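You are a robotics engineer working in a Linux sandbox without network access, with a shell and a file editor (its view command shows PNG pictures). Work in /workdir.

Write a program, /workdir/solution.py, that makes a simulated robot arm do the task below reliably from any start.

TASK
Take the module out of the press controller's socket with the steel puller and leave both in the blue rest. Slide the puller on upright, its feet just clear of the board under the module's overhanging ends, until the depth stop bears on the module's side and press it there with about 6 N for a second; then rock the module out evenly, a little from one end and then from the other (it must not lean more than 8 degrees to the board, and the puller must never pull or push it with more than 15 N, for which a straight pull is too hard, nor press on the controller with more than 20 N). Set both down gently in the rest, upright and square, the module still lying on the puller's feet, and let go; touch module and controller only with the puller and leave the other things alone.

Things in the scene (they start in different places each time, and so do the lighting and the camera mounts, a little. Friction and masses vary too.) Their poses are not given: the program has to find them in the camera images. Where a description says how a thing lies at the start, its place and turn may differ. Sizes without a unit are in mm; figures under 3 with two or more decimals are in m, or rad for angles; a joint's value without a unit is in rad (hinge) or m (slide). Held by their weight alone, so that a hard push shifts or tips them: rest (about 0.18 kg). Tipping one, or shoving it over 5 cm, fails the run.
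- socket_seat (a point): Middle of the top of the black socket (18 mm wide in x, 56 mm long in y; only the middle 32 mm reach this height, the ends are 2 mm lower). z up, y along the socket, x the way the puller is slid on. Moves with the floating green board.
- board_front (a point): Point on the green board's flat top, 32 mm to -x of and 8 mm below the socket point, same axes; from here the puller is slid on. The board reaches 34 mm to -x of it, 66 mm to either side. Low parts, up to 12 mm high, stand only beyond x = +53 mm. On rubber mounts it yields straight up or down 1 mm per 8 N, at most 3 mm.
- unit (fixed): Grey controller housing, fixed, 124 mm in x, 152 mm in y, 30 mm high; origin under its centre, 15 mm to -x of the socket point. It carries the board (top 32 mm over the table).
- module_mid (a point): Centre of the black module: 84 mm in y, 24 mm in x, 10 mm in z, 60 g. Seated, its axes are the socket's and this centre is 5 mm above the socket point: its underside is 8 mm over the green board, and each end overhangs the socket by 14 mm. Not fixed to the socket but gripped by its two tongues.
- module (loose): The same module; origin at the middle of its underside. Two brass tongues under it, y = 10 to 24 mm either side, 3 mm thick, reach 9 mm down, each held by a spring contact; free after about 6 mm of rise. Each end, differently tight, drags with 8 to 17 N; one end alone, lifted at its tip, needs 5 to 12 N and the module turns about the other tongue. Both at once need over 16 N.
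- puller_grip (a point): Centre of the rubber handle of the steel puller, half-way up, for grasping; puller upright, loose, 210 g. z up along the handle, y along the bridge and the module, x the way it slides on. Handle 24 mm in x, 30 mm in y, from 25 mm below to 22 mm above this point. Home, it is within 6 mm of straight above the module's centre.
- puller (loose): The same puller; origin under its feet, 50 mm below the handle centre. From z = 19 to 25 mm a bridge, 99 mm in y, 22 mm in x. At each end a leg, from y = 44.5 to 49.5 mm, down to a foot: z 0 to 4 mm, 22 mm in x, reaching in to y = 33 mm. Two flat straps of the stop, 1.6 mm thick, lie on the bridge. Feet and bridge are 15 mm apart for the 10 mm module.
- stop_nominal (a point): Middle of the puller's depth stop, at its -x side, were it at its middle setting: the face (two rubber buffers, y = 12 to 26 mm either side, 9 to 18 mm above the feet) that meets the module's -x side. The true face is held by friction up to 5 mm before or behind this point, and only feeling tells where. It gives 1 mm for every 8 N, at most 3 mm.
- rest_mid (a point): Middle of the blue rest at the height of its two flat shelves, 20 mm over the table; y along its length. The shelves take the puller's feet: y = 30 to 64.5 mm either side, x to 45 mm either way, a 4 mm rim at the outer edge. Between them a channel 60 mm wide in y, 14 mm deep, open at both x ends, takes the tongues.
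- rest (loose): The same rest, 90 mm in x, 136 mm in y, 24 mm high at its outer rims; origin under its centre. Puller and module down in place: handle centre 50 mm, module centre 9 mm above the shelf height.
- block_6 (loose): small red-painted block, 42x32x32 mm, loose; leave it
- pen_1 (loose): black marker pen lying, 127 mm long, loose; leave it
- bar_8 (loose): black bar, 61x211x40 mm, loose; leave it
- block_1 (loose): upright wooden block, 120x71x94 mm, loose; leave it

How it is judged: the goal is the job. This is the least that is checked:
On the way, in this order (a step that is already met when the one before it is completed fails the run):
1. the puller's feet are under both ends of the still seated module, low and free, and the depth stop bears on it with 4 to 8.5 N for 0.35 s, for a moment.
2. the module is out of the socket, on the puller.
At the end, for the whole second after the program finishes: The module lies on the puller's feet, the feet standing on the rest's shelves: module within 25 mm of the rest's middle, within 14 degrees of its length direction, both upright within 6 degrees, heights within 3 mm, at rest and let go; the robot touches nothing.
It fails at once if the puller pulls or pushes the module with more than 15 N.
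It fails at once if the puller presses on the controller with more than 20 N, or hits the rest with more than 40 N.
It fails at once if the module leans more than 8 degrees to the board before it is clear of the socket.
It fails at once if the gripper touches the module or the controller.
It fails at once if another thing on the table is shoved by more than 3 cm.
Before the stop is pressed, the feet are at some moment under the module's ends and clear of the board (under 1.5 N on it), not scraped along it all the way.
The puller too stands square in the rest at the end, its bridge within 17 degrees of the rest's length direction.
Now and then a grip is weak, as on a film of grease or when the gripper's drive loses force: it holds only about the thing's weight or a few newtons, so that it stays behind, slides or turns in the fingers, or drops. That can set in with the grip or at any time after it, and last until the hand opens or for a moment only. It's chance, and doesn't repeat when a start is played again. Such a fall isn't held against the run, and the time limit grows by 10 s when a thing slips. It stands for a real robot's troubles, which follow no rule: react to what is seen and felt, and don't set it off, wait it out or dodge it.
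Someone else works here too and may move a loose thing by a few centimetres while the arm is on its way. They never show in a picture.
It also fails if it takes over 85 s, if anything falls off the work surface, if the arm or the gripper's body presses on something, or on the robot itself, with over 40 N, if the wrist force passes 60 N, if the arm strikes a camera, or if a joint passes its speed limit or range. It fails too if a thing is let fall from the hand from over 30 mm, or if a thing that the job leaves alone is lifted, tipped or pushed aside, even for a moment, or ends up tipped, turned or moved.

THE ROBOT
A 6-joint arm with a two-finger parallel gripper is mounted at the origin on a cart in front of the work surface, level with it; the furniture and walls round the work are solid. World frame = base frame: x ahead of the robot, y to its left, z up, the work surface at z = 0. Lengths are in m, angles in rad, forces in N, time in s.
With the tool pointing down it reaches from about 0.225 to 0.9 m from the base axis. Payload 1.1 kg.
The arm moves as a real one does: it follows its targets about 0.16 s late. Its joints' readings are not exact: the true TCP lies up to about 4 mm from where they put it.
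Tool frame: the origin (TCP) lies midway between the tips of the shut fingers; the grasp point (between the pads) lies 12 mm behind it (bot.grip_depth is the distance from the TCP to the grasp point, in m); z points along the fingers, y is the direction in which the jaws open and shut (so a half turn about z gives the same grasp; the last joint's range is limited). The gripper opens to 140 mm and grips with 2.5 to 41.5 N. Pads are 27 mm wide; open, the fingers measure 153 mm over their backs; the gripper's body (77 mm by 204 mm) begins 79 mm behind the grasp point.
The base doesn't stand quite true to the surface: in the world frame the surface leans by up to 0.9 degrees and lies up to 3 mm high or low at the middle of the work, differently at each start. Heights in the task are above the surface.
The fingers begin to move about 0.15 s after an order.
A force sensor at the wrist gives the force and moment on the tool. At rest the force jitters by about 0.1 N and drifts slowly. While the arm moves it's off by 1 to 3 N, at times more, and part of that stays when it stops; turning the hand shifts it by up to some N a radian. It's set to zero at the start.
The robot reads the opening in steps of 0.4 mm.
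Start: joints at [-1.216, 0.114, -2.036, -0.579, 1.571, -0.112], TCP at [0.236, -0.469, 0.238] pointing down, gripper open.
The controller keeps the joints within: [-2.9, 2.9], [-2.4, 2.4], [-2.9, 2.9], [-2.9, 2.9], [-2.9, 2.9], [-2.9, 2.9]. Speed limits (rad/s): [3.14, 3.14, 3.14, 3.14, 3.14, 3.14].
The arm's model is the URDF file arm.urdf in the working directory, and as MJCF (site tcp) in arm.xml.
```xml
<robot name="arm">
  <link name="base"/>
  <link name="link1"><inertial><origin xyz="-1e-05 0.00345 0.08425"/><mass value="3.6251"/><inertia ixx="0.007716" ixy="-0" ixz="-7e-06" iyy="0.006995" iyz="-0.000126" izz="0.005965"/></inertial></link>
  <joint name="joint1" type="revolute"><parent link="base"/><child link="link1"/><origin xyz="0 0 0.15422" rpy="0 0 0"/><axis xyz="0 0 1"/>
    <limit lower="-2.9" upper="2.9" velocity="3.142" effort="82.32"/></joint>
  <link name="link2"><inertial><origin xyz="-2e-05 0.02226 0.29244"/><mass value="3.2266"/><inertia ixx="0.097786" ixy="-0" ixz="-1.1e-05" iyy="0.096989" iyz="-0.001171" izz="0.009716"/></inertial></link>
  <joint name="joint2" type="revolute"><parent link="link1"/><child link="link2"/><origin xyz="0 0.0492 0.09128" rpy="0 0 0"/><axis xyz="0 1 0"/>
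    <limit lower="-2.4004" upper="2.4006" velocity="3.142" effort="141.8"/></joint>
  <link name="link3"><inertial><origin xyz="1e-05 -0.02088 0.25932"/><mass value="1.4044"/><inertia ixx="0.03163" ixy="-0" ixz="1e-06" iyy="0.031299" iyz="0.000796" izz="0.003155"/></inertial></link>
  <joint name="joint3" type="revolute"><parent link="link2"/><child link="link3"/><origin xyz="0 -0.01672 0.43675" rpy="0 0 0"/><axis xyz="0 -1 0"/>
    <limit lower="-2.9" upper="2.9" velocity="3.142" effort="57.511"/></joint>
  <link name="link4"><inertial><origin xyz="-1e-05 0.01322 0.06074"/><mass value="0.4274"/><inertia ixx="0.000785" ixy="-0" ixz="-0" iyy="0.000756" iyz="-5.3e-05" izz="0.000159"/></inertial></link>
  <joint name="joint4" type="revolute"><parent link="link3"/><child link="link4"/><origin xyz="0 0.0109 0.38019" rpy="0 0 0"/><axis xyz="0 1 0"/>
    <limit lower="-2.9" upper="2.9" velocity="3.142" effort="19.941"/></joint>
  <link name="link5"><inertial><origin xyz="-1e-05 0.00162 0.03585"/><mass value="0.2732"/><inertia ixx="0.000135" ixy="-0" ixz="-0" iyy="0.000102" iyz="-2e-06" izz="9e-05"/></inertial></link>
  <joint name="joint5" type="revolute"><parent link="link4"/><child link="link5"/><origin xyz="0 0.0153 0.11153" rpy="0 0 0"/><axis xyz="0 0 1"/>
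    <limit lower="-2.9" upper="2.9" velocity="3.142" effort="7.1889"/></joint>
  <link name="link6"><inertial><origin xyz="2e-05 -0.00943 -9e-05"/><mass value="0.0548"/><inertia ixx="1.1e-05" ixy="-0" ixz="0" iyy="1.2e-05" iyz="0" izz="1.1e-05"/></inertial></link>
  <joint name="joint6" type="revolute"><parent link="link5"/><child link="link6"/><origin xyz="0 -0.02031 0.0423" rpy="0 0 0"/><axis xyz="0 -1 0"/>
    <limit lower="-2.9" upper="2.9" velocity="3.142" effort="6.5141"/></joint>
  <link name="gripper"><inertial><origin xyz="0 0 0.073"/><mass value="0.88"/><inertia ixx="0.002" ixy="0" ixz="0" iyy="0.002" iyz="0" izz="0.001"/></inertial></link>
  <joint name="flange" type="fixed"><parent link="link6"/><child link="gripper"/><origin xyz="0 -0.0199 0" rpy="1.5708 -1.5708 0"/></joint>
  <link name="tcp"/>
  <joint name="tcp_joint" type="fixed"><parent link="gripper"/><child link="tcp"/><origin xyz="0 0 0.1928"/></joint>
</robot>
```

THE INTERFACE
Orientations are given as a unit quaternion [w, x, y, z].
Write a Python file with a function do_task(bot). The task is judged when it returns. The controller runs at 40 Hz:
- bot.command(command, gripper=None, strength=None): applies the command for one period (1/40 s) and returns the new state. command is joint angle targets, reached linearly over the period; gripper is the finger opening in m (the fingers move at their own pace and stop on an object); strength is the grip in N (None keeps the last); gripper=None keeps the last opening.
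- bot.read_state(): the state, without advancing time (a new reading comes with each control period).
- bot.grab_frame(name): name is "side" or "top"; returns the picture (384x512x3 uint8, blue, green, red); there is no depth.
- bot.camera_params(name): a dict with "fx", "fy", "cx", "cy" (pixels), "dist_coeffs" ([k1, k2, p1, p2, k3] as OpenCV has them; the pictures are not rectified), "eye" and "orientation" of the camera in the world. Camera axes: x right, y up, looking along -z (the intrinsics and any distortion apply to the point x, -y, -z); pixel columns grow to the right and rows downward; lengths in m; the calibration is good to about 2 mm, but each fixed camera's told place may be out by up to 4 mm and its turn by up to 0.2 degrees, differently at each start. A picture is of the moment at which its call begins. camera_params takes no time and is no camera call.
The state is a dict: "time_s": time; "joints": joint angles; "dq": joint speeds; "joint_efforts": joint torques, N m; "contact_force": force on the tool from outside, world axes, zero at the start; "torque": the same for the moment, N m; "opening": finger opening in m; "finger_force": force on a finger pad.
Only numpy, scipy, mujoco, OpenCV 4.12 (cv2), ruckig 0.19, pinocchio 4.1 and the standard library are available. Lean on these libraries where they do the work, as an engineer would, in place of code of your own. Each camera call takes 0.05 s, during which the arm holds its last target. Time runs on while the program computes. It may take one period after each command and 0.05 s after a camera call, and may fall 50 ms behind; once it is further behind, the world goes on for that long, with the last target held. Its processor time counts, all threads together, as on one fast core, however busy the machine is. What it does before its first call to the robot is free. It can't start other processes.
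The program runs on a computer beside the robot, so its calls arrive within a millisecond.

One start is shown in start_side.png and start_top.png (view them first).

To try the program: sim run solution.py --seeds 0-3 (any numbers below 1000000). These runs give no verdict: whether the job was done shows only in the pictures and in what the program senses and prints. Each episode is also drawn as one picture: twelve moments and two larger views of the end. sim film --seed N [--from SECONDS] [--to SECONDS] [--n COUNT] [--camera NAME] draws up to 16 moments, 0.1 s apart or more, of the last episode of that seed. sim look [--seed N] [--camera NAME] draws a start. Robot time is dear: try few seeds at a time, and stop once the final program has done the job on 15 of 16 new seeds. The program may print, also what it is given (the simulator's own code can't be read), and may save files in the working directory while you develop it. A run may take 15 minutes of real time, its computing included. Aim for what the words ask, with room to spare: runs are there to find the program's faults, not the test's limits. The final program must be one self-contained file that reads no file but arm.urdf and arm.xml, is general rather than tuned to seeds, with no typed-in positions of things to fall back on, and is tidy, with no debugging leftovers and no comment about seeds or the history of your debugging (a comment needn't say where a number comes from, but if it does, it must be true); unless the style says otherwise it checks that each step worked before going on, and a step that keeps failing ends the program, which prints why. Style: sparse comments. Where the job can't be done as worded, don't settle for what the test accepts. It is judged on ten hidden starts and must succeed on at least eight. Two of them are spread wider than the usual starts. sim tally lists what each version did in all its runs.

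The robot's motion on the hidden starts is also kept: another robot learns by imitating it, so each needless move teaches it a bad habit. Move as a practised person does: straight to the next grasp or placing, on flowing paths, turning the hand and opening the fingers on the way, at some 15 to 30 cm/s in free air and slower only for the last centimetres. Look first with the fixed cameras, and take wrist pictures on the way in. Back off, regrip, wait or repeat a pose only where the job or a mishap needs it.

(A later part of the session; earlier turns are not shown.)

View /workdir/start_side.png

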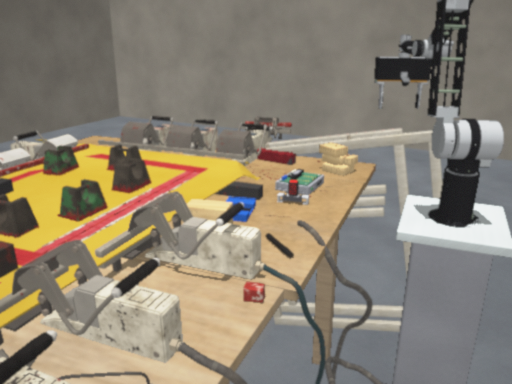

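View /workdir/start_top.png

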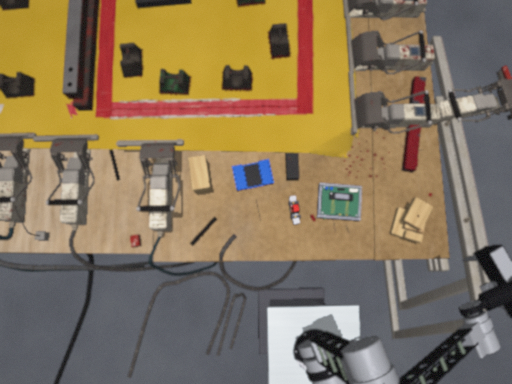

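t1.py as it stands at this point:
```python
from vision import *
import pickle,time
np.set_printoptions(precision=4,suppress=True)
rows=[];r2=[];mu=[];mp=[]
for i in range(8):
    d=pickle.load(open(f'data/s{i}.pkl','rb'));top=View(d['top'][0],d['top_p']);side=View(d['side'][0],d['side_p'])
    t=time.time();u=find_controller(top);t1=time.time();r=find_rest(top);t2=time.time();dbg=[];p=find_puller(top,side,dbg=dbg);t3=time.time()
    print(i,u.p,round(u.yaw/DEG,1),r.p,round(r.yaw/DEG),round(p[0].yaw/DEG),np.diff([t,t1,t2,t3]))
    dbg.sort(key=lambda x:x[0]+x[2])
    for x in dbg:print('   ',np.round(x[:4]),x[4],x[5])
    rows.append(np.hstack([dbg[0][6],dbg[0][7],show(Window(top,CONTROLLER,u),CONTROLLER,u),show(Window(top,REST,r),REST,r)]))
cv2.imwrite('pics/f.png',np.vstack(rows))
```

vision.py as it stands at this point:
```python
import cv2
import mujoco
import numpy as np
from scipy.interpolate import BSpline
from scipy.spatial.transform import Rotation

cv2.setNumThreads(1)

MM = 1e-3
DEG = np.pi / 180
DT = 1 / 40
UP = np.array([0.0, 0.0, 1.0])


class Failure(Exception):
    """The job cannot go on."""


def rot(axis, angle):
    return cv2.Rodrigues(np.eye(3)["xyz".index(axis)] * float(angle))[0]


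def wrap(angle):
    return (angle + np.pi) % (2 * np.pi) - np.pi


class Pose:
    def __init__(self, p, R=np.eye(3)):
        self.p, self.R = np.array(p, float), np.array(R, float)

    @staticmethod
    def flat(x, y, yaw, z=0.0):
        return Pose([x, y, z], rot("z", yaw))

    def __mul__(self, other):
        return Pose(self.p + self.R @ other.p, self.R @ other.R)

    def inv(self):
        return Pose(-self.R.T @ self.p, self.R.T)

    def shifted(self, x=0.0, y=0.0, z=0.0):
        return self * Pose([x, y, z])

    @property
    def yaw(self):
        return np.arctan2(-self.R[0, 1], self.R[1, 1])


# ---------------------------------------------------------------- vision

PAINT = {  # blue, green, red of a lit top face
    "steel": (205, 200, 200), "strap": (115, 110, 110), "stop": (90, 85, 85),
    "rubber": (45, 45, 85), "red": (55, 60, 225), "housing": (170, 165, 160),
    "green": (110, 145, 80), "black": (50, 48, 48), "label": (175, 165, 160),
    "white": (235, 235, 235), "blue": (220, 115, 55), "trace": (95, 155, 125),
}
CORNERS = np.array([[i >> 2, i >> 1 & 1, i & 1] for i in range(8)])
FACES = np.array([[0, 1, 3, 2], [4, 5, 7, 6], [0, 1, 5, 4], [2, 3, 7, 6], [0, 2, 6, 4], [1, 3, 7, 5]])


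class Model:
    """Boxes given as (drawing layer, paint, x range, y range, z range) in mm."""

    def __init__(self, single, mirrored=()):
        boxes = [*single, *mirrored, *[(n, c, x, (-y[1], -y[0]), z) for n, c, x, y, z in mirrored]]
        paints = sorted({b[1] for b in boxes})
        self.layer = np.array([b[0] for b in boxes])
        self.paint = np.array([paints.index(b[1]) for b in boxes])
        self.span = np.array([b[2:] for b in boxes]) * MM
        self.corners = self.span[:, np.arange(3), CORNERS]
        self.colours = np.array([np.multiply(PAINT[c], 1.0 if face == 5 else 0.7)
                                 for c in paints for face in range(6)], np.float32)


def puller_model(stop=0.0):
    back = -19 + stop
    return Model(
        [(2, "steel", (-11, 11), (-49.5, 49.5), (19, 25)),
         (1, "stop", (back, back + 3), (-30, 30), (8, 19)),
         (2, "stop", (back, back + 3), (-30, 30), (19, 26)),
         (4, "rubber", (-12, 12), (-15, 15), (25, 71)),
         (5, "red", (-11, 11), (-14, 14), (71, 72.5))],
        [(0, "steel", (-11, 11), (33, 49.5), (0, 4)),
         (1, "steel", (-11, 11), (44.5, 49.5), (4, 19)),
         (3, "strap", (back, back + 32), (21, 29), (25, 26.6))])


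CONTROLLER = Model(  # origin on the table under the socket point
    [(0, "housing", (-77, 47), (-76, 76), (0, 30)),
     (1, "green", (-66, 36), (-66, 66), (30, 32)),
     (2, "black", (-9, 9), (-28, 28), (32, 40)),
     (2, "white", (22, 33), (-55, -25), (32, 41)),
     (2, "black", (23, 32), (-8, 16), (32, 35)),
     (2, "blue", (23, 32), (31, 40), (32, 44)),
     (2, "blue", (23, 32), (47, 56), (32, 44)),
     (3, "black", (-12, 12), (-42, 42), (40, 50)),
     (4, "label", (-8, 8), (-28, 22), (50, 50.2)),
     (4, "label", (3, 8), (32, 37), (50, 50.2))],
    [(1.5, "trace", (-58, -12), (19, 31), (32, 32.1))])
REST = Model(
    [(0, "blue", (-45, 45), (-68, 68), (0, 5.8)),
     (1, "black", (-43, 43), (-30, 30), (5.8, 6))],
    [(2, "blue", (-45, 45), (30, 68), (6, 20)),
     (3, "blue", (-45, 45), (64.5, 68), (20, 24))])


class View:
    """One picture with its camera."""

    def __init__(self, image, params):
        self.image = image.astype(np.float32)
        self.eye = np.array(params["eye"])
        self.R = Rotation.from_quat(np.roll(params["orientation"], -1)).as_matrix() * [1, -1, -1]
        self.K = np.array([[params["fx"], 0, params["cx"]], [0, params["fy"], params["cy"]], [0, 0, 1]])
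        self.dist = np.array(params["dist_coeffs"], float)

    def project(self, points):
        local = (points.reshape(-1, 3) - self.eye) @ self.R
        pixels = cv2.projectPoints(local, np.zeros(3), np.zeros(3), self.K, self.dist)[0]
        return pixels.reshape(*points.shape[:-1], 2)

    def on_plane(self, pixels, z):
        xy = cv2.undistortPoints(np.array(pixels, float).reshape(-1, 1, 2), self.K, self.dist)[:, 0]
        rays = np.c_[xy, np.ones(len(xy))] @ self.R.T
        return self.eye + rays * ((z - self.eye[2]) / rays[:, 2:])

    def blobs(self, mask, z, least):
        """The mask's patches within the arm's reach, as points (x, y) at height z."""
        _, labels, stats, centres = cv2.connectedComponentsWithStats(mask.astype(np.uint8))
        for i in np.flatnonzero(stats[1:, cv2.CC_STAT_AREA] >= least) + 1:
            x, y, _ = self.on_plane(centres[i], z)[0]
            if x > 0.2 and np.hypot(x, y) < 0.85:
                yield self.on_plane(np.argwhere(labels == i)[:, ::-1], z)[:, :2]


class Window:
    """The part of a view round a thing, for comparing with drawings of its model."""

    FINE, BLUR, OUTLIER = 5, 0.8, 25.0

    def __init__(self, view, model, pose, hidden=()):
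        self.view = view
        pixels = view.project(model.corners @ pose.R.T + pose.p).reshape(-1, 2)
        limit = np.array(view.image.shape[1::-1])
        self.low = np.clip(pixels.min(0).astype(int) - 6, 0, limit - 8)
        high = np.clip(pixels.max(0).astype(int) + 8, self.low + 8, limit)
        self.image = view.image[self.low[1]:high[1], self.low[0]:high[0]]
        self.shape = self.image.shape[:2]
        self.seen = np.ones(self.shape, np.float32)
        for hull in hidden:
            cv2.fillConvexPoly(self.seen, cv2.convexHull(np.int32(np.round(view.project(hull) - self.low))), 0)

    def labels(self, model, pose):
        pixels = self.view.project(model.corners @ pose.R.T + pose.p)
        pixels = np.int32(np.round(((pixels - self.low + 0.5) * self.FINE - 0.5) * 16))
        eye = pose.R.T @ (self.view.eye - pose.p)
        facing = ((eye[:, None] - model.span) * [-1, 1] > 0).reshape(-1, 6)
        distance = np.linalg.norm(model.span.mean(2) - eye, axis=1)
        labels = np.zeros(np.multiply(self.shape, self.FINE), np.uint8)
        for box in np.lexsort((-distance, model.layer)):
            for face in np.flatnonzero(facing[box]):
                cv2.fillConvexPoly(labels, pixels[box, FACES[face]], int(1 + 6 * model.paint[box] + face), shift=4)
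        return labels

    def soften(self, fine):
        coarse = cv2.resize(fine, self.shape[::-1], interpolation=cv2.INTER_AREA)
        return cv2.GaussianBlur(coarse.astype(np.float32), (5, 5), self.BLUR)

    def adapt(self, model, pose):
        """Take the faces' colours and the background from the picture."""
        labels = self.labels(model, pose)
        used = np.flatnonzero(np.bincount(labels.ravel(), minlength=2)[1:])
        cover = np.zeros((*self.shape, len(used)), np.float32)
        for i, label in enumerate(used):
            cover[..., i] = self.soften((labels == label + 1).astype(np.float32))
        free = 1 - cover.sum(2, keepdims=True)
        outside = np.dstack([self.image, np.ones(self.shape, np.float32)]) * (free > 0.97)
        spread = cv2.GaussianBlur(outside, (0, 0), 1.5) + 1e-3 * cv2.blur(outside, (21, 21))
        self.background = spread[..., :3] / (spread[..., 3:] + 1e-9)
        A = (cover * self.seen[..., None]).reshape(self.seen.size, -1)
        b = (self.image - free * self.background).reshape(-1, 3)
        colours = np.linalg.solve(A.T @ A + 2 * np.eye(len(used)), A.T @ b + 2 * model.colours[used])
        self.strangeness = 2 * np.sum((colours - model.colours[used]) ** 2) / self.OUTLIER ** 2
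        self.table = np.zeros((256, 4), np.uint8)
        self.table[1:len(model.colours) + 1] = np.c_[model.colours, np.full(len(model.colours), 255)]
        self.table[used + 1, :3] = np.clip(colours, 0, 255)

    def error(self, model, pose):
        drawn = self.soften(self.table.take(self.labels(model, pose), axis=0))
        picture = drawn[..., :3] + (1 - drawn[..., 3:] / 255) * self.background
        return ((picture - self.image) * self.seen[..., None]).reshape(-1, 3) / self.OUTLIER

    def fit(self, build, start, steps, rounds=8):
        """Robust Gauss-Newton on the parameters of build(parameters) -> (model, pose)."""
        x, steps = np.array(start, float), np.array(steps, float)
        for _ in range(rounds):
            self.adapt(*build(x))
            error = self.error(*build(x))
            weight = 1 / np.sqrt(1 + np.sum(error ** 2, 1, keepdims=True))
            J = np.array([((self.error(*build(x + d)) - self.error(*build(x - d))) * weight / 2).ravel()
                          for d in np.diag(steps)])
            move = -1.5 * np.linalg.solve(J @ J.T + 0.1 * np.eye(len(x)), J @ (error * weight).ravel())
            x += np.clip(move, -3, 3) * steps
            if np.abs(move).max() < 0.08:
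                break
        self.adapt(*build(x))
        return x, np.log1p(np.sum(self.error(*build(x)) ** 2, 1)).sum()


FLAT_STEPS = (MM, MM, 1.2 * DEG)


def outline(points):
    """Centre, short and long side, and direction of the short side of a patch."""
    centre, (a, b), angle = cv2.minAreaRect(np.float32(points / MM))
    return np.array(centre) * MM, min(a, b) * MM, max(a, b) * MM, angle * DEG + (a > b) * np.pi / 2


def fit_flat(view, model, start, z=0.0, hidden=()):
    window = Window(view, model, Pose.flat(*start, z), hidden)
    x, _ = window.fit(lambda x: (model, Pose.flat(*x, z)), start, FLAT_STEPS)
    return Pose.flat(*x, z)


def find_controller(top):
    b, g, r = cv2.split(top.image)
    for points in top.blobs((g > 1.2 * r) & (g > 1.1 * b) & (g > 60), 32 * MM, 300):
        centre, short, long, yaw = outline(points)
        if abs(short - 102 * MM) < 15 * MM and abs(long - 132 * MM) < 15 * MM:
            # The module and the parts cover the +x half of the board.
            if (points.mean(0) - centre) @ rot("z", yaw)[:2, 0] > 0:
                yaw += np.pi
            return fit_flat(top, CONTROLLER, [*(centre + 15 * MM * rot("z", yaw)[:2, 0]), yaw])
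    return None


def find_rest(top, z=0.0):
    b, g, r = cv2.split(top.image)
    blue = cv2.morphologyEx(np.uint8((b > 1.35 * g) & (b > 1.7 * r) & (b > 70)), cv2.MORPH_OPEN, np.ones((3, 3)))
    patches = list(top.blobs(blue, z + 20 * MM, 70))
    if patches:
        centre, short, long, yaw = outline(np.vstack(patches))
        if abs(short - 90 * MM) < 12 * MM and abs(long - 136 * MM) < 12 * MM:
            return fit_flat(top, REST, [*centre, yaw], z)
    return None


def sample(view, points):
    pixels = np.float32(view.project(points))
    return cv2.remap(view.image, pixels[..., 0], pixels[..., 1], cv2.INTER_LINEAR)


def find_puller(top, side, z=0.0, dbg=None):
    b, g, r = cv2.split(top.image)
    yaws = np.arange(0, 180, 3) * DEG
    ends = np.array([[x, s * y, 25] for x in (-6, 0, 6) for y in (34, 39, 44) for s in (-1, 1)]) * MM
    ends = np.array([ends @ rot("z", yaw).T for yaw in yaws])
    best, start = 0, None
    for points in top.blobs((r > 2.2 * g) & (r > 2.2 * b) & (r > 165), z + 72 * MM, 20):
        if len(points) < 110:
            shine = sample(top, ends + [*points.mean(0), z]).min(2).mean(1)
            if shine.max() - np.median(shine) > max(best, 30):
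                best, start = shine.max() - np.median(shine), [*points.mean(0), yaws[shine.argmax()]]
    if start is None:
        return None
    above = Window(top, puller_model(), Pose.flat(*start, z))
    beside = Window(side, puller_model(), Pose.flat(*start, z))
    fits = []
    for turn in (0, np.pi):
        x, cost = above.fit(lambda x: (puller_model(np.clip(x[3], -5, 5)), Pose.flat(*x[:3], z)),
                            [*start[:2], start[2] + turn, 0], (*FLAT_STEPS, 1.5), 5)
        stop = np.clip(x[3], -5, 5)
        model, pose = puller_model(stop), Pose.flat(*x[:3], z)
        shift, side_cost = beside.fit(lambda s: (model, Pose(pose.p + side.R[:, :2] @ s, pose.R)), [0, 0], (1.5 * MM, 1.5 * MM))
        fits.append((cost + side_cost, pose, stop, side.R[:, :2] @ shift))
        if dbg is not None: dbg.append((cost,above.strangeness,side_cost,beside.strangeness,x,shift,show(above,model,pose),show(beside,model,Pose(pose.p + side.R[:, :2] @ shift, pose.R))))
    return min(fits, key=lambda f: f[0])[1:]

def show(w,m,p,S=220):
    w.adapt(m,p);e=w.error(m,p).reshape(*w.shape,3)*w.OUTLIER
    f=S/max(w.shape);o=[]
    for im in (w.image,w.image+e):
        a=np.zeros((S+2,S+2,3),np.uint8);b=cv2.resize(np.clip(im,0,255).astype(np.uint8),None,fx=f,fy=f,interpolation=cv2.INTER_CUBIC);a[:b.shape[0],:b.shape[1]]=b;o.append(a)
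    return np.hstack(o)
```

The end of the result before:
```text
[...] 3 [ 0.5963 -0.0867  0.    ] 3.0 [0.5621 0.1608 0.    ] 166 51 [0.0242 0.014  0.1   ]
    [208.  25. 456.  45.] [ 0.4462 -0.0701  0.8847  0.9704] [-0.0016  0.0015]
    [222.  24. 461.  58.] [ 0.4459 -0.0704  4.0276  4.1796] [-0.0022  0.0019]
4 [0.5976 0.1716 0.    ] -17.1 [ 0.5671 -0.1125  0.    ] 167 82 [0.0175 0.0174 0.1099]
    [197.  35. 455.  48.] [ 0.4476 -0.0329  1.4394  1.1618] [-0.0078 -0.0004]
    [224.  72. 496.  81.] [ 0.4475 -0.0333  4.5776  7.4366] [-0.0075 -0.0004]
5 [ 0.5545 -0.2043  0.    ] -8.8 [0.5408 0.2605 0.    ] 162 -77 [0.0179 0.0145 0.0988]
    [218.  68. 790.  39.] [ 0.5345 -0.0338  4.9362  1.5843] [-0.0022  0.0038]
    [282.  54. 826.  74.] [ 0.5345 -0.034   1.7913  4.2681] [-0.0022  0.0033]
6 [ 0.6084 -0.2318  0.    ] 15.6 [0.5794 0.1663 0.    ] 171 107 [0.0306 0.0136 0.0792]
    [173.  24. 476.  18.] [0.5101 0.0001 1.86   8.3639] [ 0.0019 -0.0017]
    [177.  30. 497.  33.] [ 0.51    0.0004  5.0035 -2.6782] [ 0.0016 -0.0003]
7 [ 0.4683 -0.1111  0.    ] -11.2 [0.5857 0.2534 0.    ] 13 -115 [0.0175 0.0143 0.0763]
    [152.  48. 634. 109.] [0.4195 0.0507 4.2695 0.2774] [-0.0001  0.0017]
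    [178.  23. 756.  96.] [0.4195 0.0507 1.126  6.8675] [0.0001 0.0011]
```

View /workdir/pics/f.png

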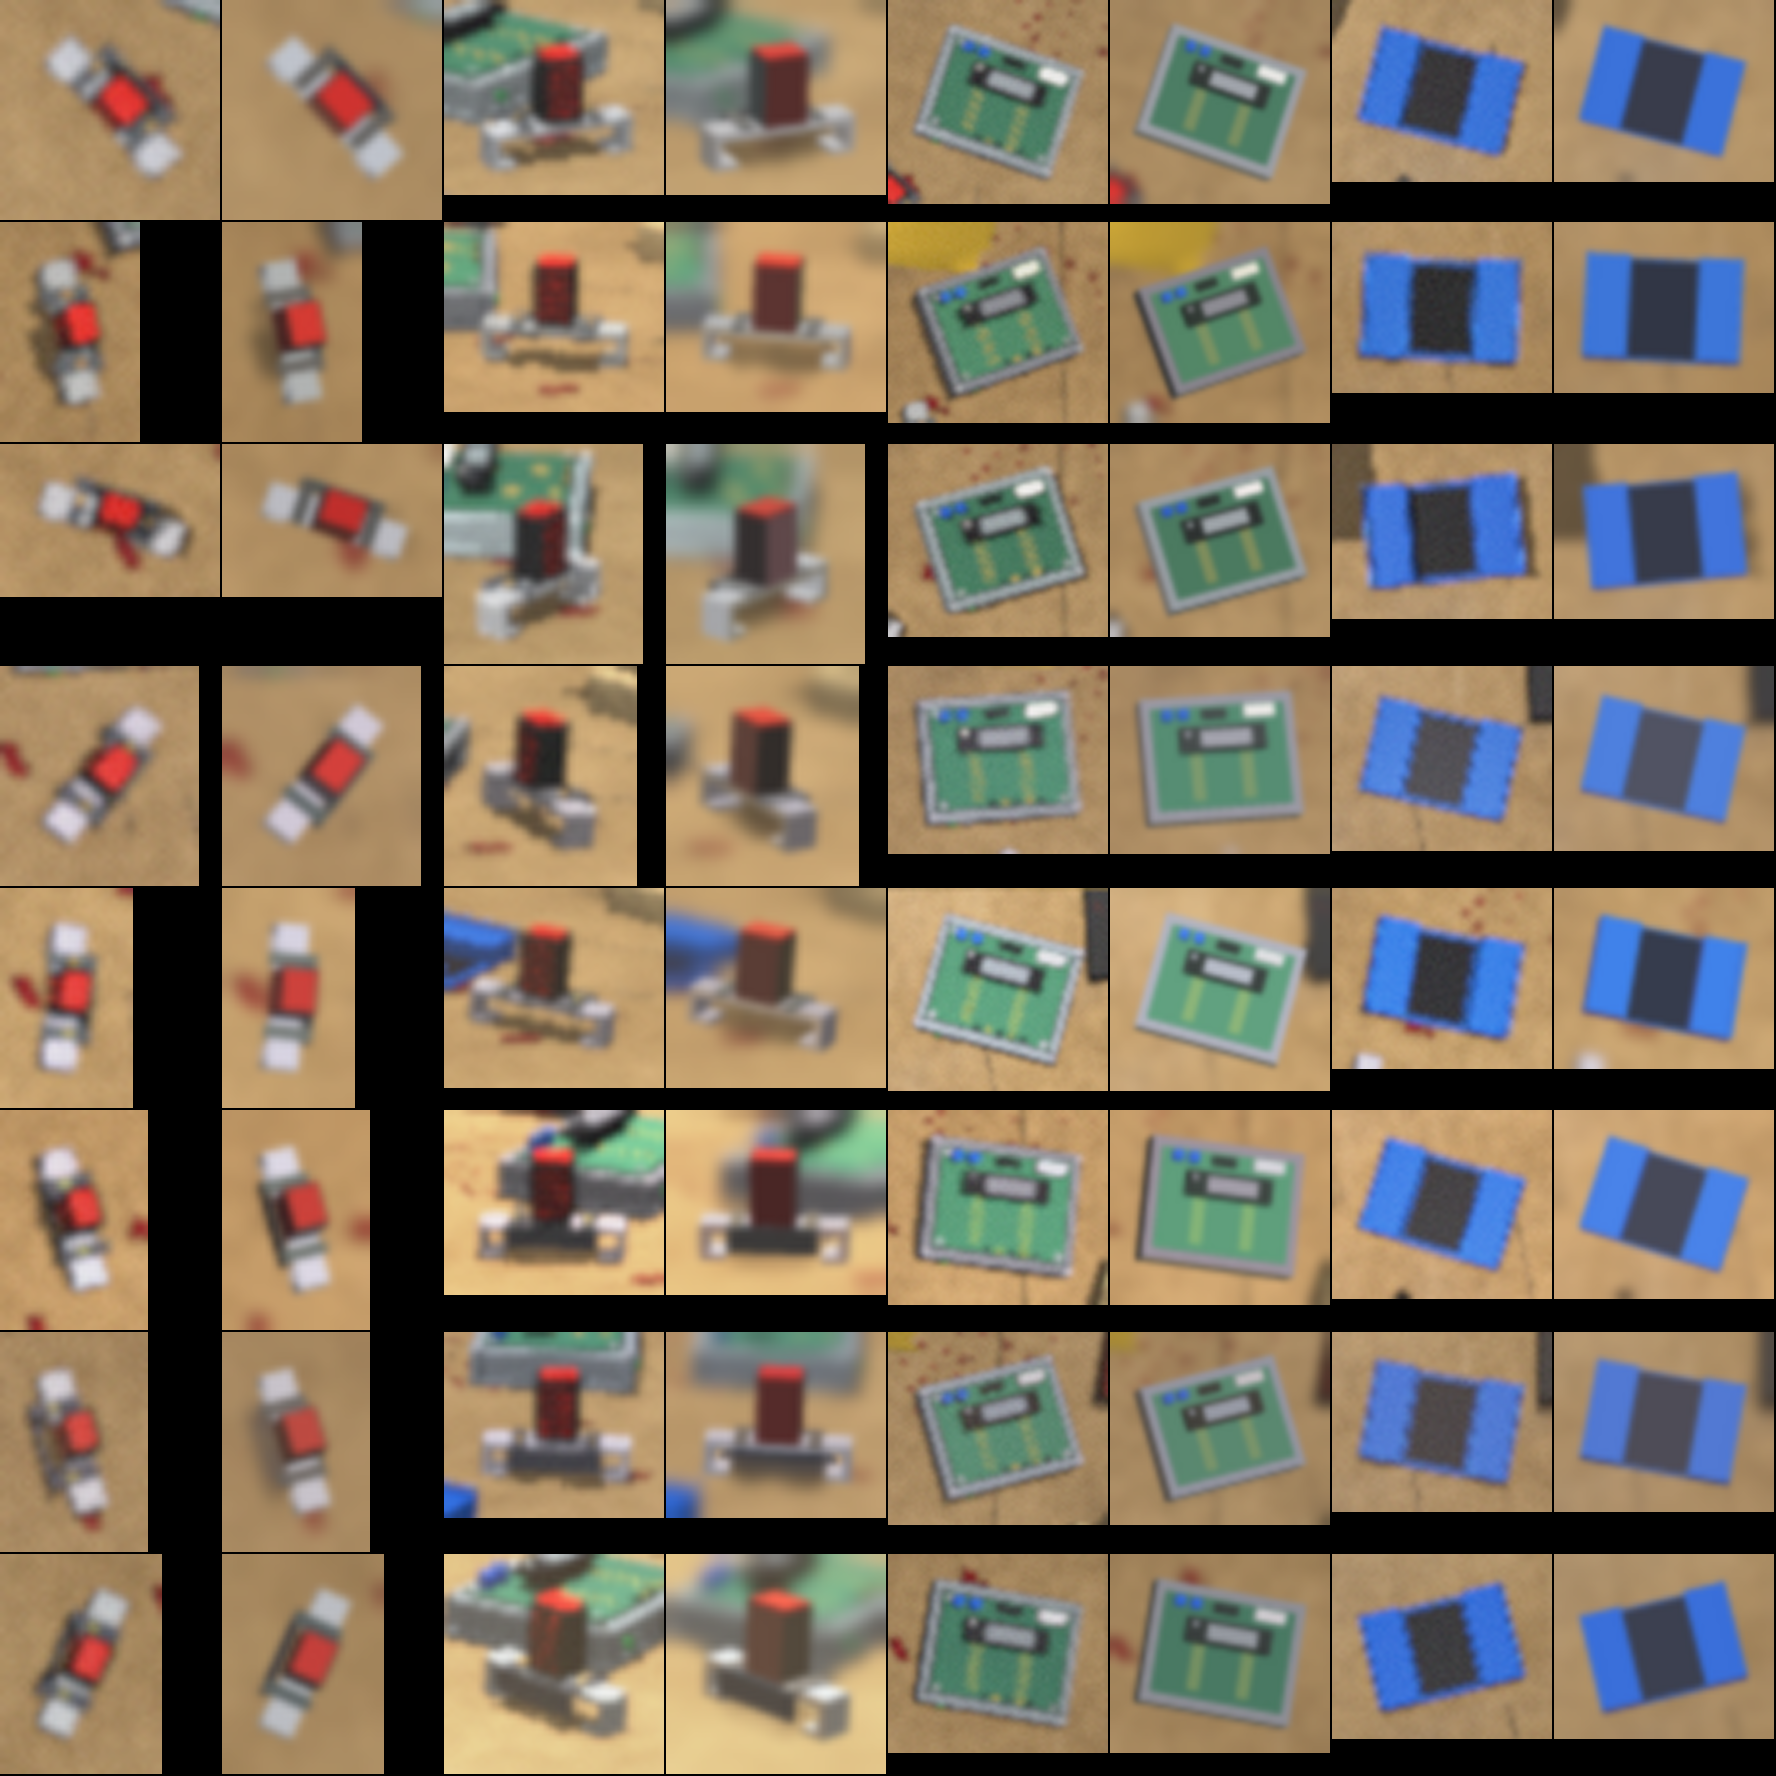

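```bash
cd /workdir; cat > t2.py <<'E'
from vision import *
import vision,pickle,sys
np.set_printoptions(precision=4,suppress=True)
def pm(P,stop):
    g=lambda k:P[k];back=g('back')+stop
    return Model([(2,"steel",(-11,11),(-49.5,49.5),(19,25)),(1,"stop",(back,back+g('th')),(-g('w'),g('w')),(g('z0'),19)),(2,"stop",(back,back+g('th')),(-g('w'),g('w')),(19,g('z1'))),
      (4,"rubber",(-12,12),(-15,15),(25,72)),(5,"red",(-g('rx'),g('rx')),(-g('ry'),g('ry')),(72,g('rz')))],
      [(0,"steel",(-11,11),(33,49.5),(0,4)),(1,"steel",(-11,11),(44.5,49.5),(4,19)),(3,"strap",(back,g('sf')+stop),(g('s0'),g('s1')),(25,26.6)),
       (1,"black",(g('bb')+stop,-12+stop),(12,26),(9,18)),(3.5,"brass",(g('kx')-g('k'),g('kx')+g('k')),(g('ky')-g('k'),g('ky')+g('k')),(26.6,28))])
PAINT['brass']=(110,170,190)
def um(P,_):
    g=lambda k:P[k]
    return Model([(0,"housing",(-77,47),(-76,76),(0,30)),(.5,"strap",(-66-g('gap'),g('bx')+g('gap')),(-66-g('gap'),66+g('gap')),(30,30.1)),(1,"green",(-66,g('bx')),(-66,66),(30,32)),(2,"black",(-9,9),(-28,28),(32,40)),
     (2,"white",(g('wx0'),g('wx1')),(g('wy0'),g('wy1')),(32,g('wz'))),(2,"black",(g('cx0'),g('cx1')),(g('cy0'),g('cy1')),(32,35)),
     (2,"blue",(g('ax')-4,g('ax')+4),(g('a1')-4,g('a1')+4),(32,44)),(2,"blue",(g('ax')-4,g('ax')+4),(g('a2')-4,g('a2')+4),(32,44)),
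     (3,"black",(-12,12),(-42,42),(40,50)),(4,"label",(g('lx0'),g('lx1')),(g('ly0'),g('ly1')),(50,50.2)),(4,"label",(g('dx')-2,g('dx')+2),(g('dy')-2,g('dy')+2),(50,50.2))],[(1.5,"trace",(g('tx'),-12),(g('t0'),g('t1')),(32,32.1))])
which=sys.argv[1]
P=dict(back=-22,th=3,w=30,z0=8,z1=26,rx=10,ry=13,rz=73,sf=14,s0=21,s1=29,bb=-16,k=2,ky=25,kx=0,blur=.8) if which=='p' else dict(gap=1,bx=36,wx0=22,wx1=33,wy0=-55,wy1=-25,wz=41,cx0=23,cx1=32,cy0=-8,cy1=16,ax=27,a1=36,a2=52,lx0=-8,lx1=8,ly0=-28,ly1=22,dx=5,dy=35,tx=-58,t0=19,t1=31,blur=.8)
mk=pm if which=='p' else um
S=[]
for i in range(8):
    d=pickle.load(open(f'data/s{i}.pkl','rb'));top=View(np.mean(d['top'],0),d['top_p']);side=View(np.mean(d['side'],0),d['side_p'])
    p,_,sh=find_puller(top,side)
    if which!='p':p=find_controller(top)
    S.append([Window(top,mk(P,0),p),Window(side,mk(P,0),p),np.array([*p.p[:2],p.yaw,0]),sh@side.R[:,:2]])
def sp(s,x,v):return Pose(Pose.flat(*x[:3]).p+s[1].view.R[:,:2]@v,rot('z',x[2]))
def cost(P):
    Window.BLUR=P['blur'];c=0
    for s in S:
        m=mk(P,s[2][3])
        for w,p in((s[0],Pose.flat(*s[2][:3])),(s[1],sp(s,s[2],s[3]))):
            w.adapt(m,p);c+=np.log1p((w.error(m,p)**2).sum(1)).sum()
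    return c
for it in range(6):
    for s in S:
        s[2]=s[0].fit(lambda x:(mk(P,np.clip(x[3],-6,6)),Pose.flat(*x[:3])),s[2],(*FLAT_STEPS,1.5))[0];s[2][3]=np.clip(s[2][3],-6,6)
        m=mk(P,s[2][3]);s[3]=s[1].fit(lambda v:(m,sp(s,s[2],v)),s[3],(MM,MM))[0]
    c=cost(P)
    for k in P:
        for sg in(1,-1):
            Q=dict(P);Q[k]+=sg*(.05 if k=='blur' else 1 if it<3 else .5);cq=cost(Q)
            if cq<c:P,c=Q,cq;break
    print(round(c),P,[round(s[2][3],1) for s in S])
print(np.median([s[0].table[6:55:6,:3] for s in S],0))
E
export OMP_NUM_THREADS=1 OPENBLAS_NUM_THREADS=1; python3 t2.py p >p.txt & python3 t2.py u; wait; cat p.txt
```

```text
12186 {'gap': 2, 'bx': 36, 'wx0': 21, 'wx1': 33, 'wy0': -56, 'wy1': -26, 'wz': 42, 'cx0': 24, 'cx1': 32, 'cy0': -9, 'cy1': 15, 'ax': 27, 'a1': 35, 'a2': 51, 'lx0': -8, 'lx1': 9, 'ly0': -27, 'ly1': 22, 'dx': 6, 'dy': 36, 'tx': -59, 't0': 19, 't1': 31, 'blur': 0.8} [np.float64(0.0), np.float64(0.0), np.float64(0.0), np.float64(0.0), np.float64(0.0), np.float64(0.0), np.float64(0.0), np.float64(0.0)]
12037 {'gap': 2, 'bx': 36, 'wx0': 21, 'wx1': 33, 'wy0': -57, 'wy1': -27, 'wz': 42, 'cx0': 24, 'cx1': 32, 'cy0': -10, 'cy1': 14, 'ax': 27, 'a1': 35, 'a2': 51, 'lx0': -8, 'lx1': 9, 'ly0': -27, 'ly1': 22, 'dx': 7, 'dy': 37, 'tx': -60, 't0': 19, 't1': 31, 'blur': 0.8} [np.float64(0.0), np.float64(0.0), np.float64(0.0), np.float64(0.0), np.float64(0.0), np.float64(0.0), np.float64(0.0), np.float64(0.0)]
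11931 {'gap': 2, 'bx': 36, 'wx0': 21, 'wx1': 33, 'wy0': -58, 'wy1': -28, 'wz': 41, 'cx0': 24, 'cx1': 32, 'cy0': -11, 'cy1': 13, 'ax': 27, 'a1': 35, 'a2': 52, 'lx0': -8, 'lx1': 9, 'ly0': -27, 'ly1': 22, 'dx': 7, 'dy': 37, 'tx': -60, 't0': 19, 't1': 31, 'blur': 0.8} [np.float64(0.0), np.float64(0.0), np.float64(0.0), np.float64(0.0), np.float64(0.0), np.float64(0.0), np.float64(0.0), np.float64(0.0)]
11848 {'gap': 1.5, 'bx': 35.5, 'wx0': 21.5, 'wx1': 32.5, 'wy0': -58.5, 'wy1': -28.5, 'wz': 41, 'cx0': 23.5, 'cx1': 32, 'cy0': -11.5, 'cy1': 12.5, 'ax': 27, 'a1': 35, 'a2': 51.5, 'lx0': -8, 'lx1': 8.5, 'ly0': -26.5, 'ly1': 21.5, 'dx': 7.5, 'dy': 37, 'tx': -60.5, 't0': 19, 't1': 31, 'blur': 0.8} [np.float64(0.0), np.float64(0.0), np.float64(0.0), np.float64(0.0), np.float64(0.0), np.float64(0.0), np.float64(0.0), np.float64(0.0)]
11773 {'gap': 1.5, 'bx': 35.5, 'wx0': 21.5, 'wx1': 32.5, 'wy0': -58.5, 'wy1': -29.0, 'wz': 41, 'cx0': 23.5, 'cx1': 32, 'cy0': -12.0, 'cy1': 12.0, 'ax': 27, 'a1': 35, 'a2': 51.0, 'lx0': -8, 'lx1': 8.5, 'ly0': -26.5, 'ly1': 22.0, 'dx': 8.0, 'dy': 37, 'tx': -60.0, 't0': 18.5, 't1': 31.5, 'blur': 0.8} [np.float64(0.0), np.float64(0.0), np.float64(0.0), np.float64(0.0), np.float64(0.0), np.float64(0.0), np.float64(0.0), np.float64(0.0)]
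11751 {'gap': 1.5, 'bx': 35.5, 'wx0': 21.5, 'wx1': 32.5, 'wy0': -59.0, 'wy1': -29.5, 'wz': 41, 'cx0': 23.5, 'cx1': 32, 'cy0': -12.5, 'cy1': 11.5, 'ax': 27, 'a1': 35, 'a2': 51.0, 'lx0': -8, 'lx1': 8.5, 'ly0': -26.5, 'ly1': 22.0, 'dx': 8.0, 'dy': 37, 'tx': -60.0, 't0': 18.5, 't1': 31.5, 'blur': 0.8} [np.float64(0.0), np.float64(0.0), np.float64(0.0), np.float64(0.0), np.float64(0.0), np.float64(0.0), np.float64(0.0), np.float64(0.0)]
[[ 63.   65.5  61.5]
 [226.  107.   55. ]
 [107.5 136.   83.5]
 [163.5 155.5 152. ]
 [168.  159.  157.5]
 [133.  108.5 145. ]
 [102.  145.5 122. ]
 [235.  232.  236.5]
 [  0.    0.    0. ]]
5943 {'back': -21, 'th': 4, 'w': 31, 'z0': 7, 'z1': 25, 'rx': 10, 'ry': 12, 'rz': 72, 'sf': 14, 's0': 21, 's1': 29, 'bb': -15, 'k': 2, 'ky': 25, 'kx': -1, 'blur': 0.8} [np.float64(-3.1), np.float64(6.0), np.float64(1.5), np.float64(4.2), np.float64(3.0), np.float64(4.2), np.float64(6.0), np.float64(2.1)]
5846 {'back': -21, 'th': 5, 'w': 32, 'z0': 6, 'z1': 24, 'rx': 10, 'ry': 12, 'rz': 72, 'sf': 14, 's0': 21, 's1': 29, 'bb': -14, 'k': 3, 'ky': 25, 'kx': -2, 'blur': 0.8} [np.float64(-3.5), np.float64(5.6), np.float64(0.5), np.float64(3.2), np.float64(2.1), np.float64(3.1), np.float64(6.0), np.float64(1.0)]
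5804 {'back': -21, 'th': 6, 'w': 32, 'z0': 5, 'z1': 23, 'rx': 9, 'ry': 12, 'rz': 71, 'sf': 14, 's0': 21, 's1': 29, 'bb': -13, 'k': 3, 'ky': 26, 'kx': -3, 'blur': 0.8} [np.float64(-3.5), np.float64(6.0), np.float64(0.6), np.float64(3.4), np.float64(2.3), np.float64(2.7), np.float64(6.0), np.float64(0.9)]
5764 {'back': -20.5, 'th': 6, 'w': 32, 'z0': 4.5, 'z1': 23.5, 'rx': 9.5, 'ry': 12, 'rz': 71, 'sf': 13.5, 's0': 20.5, 's1': 29, 'bb': -12.5, 'k': 3, 'ky': 25.5, 'kx': -3, 'blur': 0.8} [np.float64(-3.4), np.float64(5.6), np.float64(0.6), np.float64(3.4), np.float64(2.1), np.float64(2.6), np.float64(6.0), np.float64(0.7)]
5733 {'back': -20.5, 'th': 6.5, 'w': 32, 'z0': 4.0, 'z1': 23.0, 'rx': 9.5, 'ry': 12, 'rz': 71, 'sf': 13.5, 's0': 20.5, 's1': 29, 'bb': -12.0, 'k': 2.5, 'ky': 25.0, 'kx': -3, 'blur': 0.8} [np.float64(-3.2), np.float64(5.1), np.float64(0.2), np.float64(2.9), np.float64(2.0), np.float64(2.5), np.float64(6.0), np.float64(0.2)]
5728 {'back': -20.5, 'th': 6.0, 'w': 32, 'z0': 4.0, 'z1': 23.0, 'rx': 9.5, 'ry': 12, 'rz': 71, 'sf': 13.5, 's0': 20.5, 's1': 29, 'bb': -12.5, 'k': 3.0, 'ky': 25.0, 'kx': -3, 'blur': 0.8} [np.float64(-3.3), np.float64(5.1), np.float64(0.2), np.float64(2.9), np.float64(1.9), np.float64(2.5), np.float64(6.0), np.float64(0.1)]
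[[ 50.   48.   48. ]
 [104.  159.  178. ]
 [ 59.   64.  224. ]
 [ 57.   61.5  82. ]
 [201.5 194.  195.5]
 [ 83.   81.   81.5]
 [ 99.   95.5  95. ]
 [  0.    0.    0. ]
 [  0.    0.    0. ]]
```

```bash
cd /workdir; python3 - <<'E'
s=open('vision.py').read()
a=s.index('def puller_model');b=s.index('REST = Model')
s=s[:a]+'''def puller_model(stop=0.0):
    back = -20 + stop
    return Model(
        [(2, "steel", (-11, 11), (-49.5, 49.5), (19, 25)),
         (1, "stop", (back, back + 5), (-32, 32), (6, 19)),
         (2, "stop", (back, back + 4), (-32, 32), (19, 24)),
         (4, "rubber", (-12, 12), (-15, 15), (25, 71)),
         (5, "red", (-9.5, 9.5), (-12, 12), (71, 71.5))],
        [(0, "steel", (-11, 11), (33, 49.5), (0, 4)),
         (1, "steel", (-11, 11), (44.5, 49.5), (4, 19)),
         (3, "strap", (back, back + 34), (20.5, 29), (25, 26.6)),
         (3.5, "brass", (-5, 1), (22, 28), (26.6, 28))])


CONTROLLER = Model(  # origin on the table under the socket point
    [(0, "housing", (-77, 47), (-76, 76), (0, 30)),
     (0.5, "strap", (-67.5, 37.5), (-67.5, 67.5), (30, 30.1)),
     (1, "green", (-66, 36), (-66, 66), (30, 32)),
     (2, "black", (-9, 9), (-28, 28), (32, 40)),
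     (2, "white", (21.5, 32.5), (-59.5, -30), (32, 41)),
     (2, "black", (23.5, 32), (-13, 11), (32, 35)),
     (2, "blue", (23, 31), (31, 39), (32, 44)),
     (2, "blue", (23, 31), (47, 55), (32, 44)),
     (3, "black", (-12, 12), (-42, 42), (40, 50)),
     (4, "label", (-8, 8.5), (-26.5, 22), (50, 50.2)),
     (4, "label", (6, 10), (35, 39), (50, 50.2))],
    [(1.5, "trace", (-60, -12), (18.5, 31.5), (32, 32.1))])
'''+s[b:]
s=s.replace('"strap": (115, 110, 110), "stop": (90, 85, 85),','"strap": (100, 96, 95), "stop": (83, 81, 81), "brass": (105, 160, 180),')
open('vision.py','w').write(s)
E
python3 t1.py
cat > motion.py <<'E'
from vision import *

# ---------------------------------------------------------------- motion

class Arm:
    """Moves the hand; its pose is that of a puller held squarely by the handle."""

    def __init__(self, bot):
        self.model = mujoco.MjModel.from_xml_path("arm.xml")
        self.data = mujoco.MjData(self.model)
        self.bot = bot
        self.state = bot.read_state()
        self.joints = np.array(self.state["joints"])
        self.tool = Pose([0, 0, 50 * MM - bot.grip_depth], rot("x", np.pi))
        self.target = self.pose
        self.opening = self.strength = None
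        self.readings = []
        self.zero = np.zeros(6)
        self.log=[];self.tag=''

    def tcp(self, joints):
        self.data.qpos[:] = joints
        mujoco.mj_kinematics(self.model, self.data)
        return Pose(self.data.site_xpos[0], self.data.site_xmat[0].reshape(3, 3))

    @property
    def pose(self):
        return self.tcp(self.state["joints"]) * self.tool.inv()

    def solve(self, pose, joints):
        goal, joints, J = pose * self.tool, joints.copy(), np.zeros((6, 6))
        for _ in range(60):
            now = self.tcp(joints)
            error = np.r_[goal.p - now.p, Rotation.from_matrix(goal.R @ now.R.T).as_rotvec()]
            if np.abs(error).max() < 2e-6:
                return joints
            mujoco.mj_comPos(self.model, self.data)
            mujoco.mj_jacSite(self.model, self.data, J[:3], J[3:], 0)
            move = np.linalg.solve(J.T @ J + 1e-6 * np.eye(6), J.T @ error)
            joints += move * min(1, 0.3 / np.abs(move).max())
        raise Failure("a pose is out of reach")

    def step(self, pose=None):
        if pose is not None:
            joints = self.solve(pose, self.joints)
            if np.abs(joints).max() > 2.89:
                raise Failure("a joint would leave its range")
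            self.target, self.joints = pose, joints
        self.state = self.bot.command(self.joints, self.opening, self.strength)
        self.readings.append(np.r_[self.state["contact_force"], self.state["torque"]])
        p=self.pose;self.log.append(dict(self.state,tag=self.tag,tp=self.target.p,tR=self.target.R,p=p.p,R=p.R,zero=self.zero.copy(),qc=self.joints))

    def hold(self, seconds):
        for _ in range(round(seconds / DT)):
            self.step()

    def tare(self, count=4):
        self.zero = np.mean(self.readings[-count:], 0)

    def felt(self, count=2):
        """Force and moment since the last tare, in the hand's axes."""
        return (np.mean(self.readings[-count:], 0) - self.zero).reshape(2, 3) @ self.target.R

    def look(self, name):
        return View(self.bot.grab_frame(name), self.bot.camera_params(name))

    def path(self, goal, via=(), speed=0.28, turn=None, turning=(0.0, 1.0)):
        """Poses, one a period, on a smooth curve that cuts the corners at the via points."""
        start = self.target
        points = np.array([start.p, *via, goal.p])
        degree = min(2, len(points) - 1)
        knots = np.r_[[0] * degree, np.linspace(0, 1, len(points) - degree + 1), [1] * degree]
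        u = np.linspace(0, 1, 240)
        curve = BSpline(knots, points, degree)(u)
        turn = wrap(goal.yaw - start.yaw) if turn is None else turn
        tilt = Rotation.from_matrix((rot("z", turn) @ start.R).T @ goal.R).as_rotvec()
        share = np.clip((u - turning[0]) / (turning[1] - turning[0]), 0, 1)
        share = share ** 2 * (3 - 2 * share)
        # Turning counts as travel at a radius, so one speed profile limits both.
        chords = np.diff(np.c_[curve, share * (0.13 * abs(turn) + 0.3 * np.linalg.norm(tilt))], axis=0)
        lengths = np.linalg.norm(chords, axis=1) + 1e-9
        bend = np.linalg.norm(np.diff(chords / lengths[:, None], axis=0), axis=1) / lengths[1:]
        accel = 0.6
        v = np.r_[0, np.minimum(speed, np.sqrt(accel / (bend + 1e-9))), 0]
        for i in range(1, len(v)):
            v[i] = min(v[i], np.sqrt(v[i - 1] ** 2 + 2 * accel * lengths[i - 1]))
        for i in range(len(v) - 2, -1, -1):
            v[i] = min(v[i], np.sqrt(v[i + 1] ** 2 + 2 * accel * lengths[i]))
        times = np.r_[0, np.cumsum(2 * lengths / (v[1:] + v[:-1]))]
        ticks = np.arange(DT, times[-1] + DT, DT)
        samples = np.array([np.interp(ticks, times, column) for column in np.c_[curve, share].T]).T
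        return [Pose(s[:3], rot("z", turn * s[3]) @ start.R @ cv2.Rodrigues(tilt * s[3])[0]) for s in samples]

    def move(self, goal, **options):
        for pose in self.path(goal, **options):
            self.step(pose)
E
cat > t3.py <<'E'
from motion import *
class B:
    grip_depth=.0115
    def read_state(s):return dict(joints=np.array([-1.216, 0.114, -2.036, -0.579, 1.571, -0.112]))
a=Arm(B());print(a.pose.p,a.pose.yaw,a.pose.R)
for y in(-1,0,1):
  print(a.solve(Pose.flat(.55,0,y+a.pose.yaw),a.joints))
E
python3 t3.py
```

```text
0 [ 0.5646 -0.1101  0.    ] -19.5 [0.4857 0.2391 0.    ] 166 133 [0.0312 0.0112 0.1024]
    [157.  24. 516.  31.] [ 0.4505  0.0198  2.3138 -3.5863] [0.0013 0.0062]
    [212. 103. 546. 124.] [0.4506 0.0198 5.4533 7.5817] [0.0017 0.0073]
1 [ 0.6297 -0.1497  0.    ] 18.1 [0.5743 0.201  0.    ] 176 99 [0.0203 0.0161 0.0958]
    [218.  41. 440. 152.] [ 0.4775 -0.0656  1.7288  5.5314] [-0.     -0.0021]
    [224.  40. 513. 120.] [ 0.4774 -0.0657  4.869   1.2794] [-0.0002 -0.0025]
2 [ 0.5798 -0.1545  0.    ] 14.0 [0.504  0.2368 0.    ] 4 159 [0.0257 0.0152 0.0996]
    [220.  22. 637.  51.] [ 0.4832  0.0023  2.7703 -0.186 ] [-0.0015  0.0088]
    [269.  64. 600. 102.] [0.4833 0.0023 5.9205 6.7424] [-0.0026  0.0096]
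3 [ 0.5964 -0.0866  0.    ] 3.4 [0.5621 0.1608 0.    ] 166 -129 [0.0167 0.013  0.1043]
    [193.  24. 428.  76.] [ 0.4458 -0.0702  4.024   4.6824] [-0.002   0.0018]
    [184.  21. 450.  45.] [ 0.4459 -0.0701  0.8905  2.5809] [-0.0018  0.0013]
4 [0.5977 0.1718 0.    ] -16.8 [ 0.5671 -0.1125  0.    ] 167 83 [0.0188 0.0165 0.1089]
    [163.  34. 435. 112.] [ 0.4475 -0.0327  1.4415  1.6153] [-0.0077 -0.0004]
    [199.  86. 481. 110.] [ 0.4475 -0.0329  4.581   7.8143] [-0.0074 -0.0003]
5 [ 0.5545 -0.2043  0.    ] -8.7 [0.5408 0.2605 0.    ] 162 -77 [0.0166 0.0134 0.099 ]
    [167.  54. 781.  55.] [ 0.5344 -0.0339  4.9358  2.1407] [-0.0022  0.0042]
    [255.  68. 838.  68.] [ 0.5343 -0.0336  1.7951  6.5057] [-0.0023  0.0032]
6 [ 0.6085 -0.2318  0.    ] 15.7 [0.5794 0.1663 0.    ] 171 -73 [0.0312 0.0132 0.0854]
    [146.  23. 430.  15.] [ 0.51    0.0005  5.0014 -2.6309] [ 0.0017 -0.0013]
    [160.  33. 450.  15.] [0.5101 0.0002 1.8585 9.    ] [ 0.0019 -0.0017]
7 [ 0.4683 -0.111   0.    ] -11.0 [0.5857 0.2534 0.    ] 13 -115 [0.0181 0.0135 0.0728]
    [114.  18. 635. 131.] [0.4195 0.0508 4.2727 0.4166] [0.0001 0.0015]
    [173.  18. 774. 132.] [0.4196 0.051  1.1297 6.8936] [-0.0001  0.0007]
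[ 0.23629423 -0.46874301  0.19977384] -1.1040037148295576 [[ 4.50024385e-01  8.93016258e-01 -1.23512167e-04]
 [-8.93016249e-01  4.50024344e-01 -2.63396853e-04]
 [-1.79634190e-04  2.28833379e-04  9.99999958e-01]]
[-0.10689446  0.5590796  -2.14414618 -1.1324261   1.57079785  1.99710558]
[-0.10689422  0.55907969 -2.14414612 -1.1324264   1.57079433  0.99710583]
[-0.10689409  0.55908073 -2.14414654 -1.13243096  1.57079265 -0.00289405]
```

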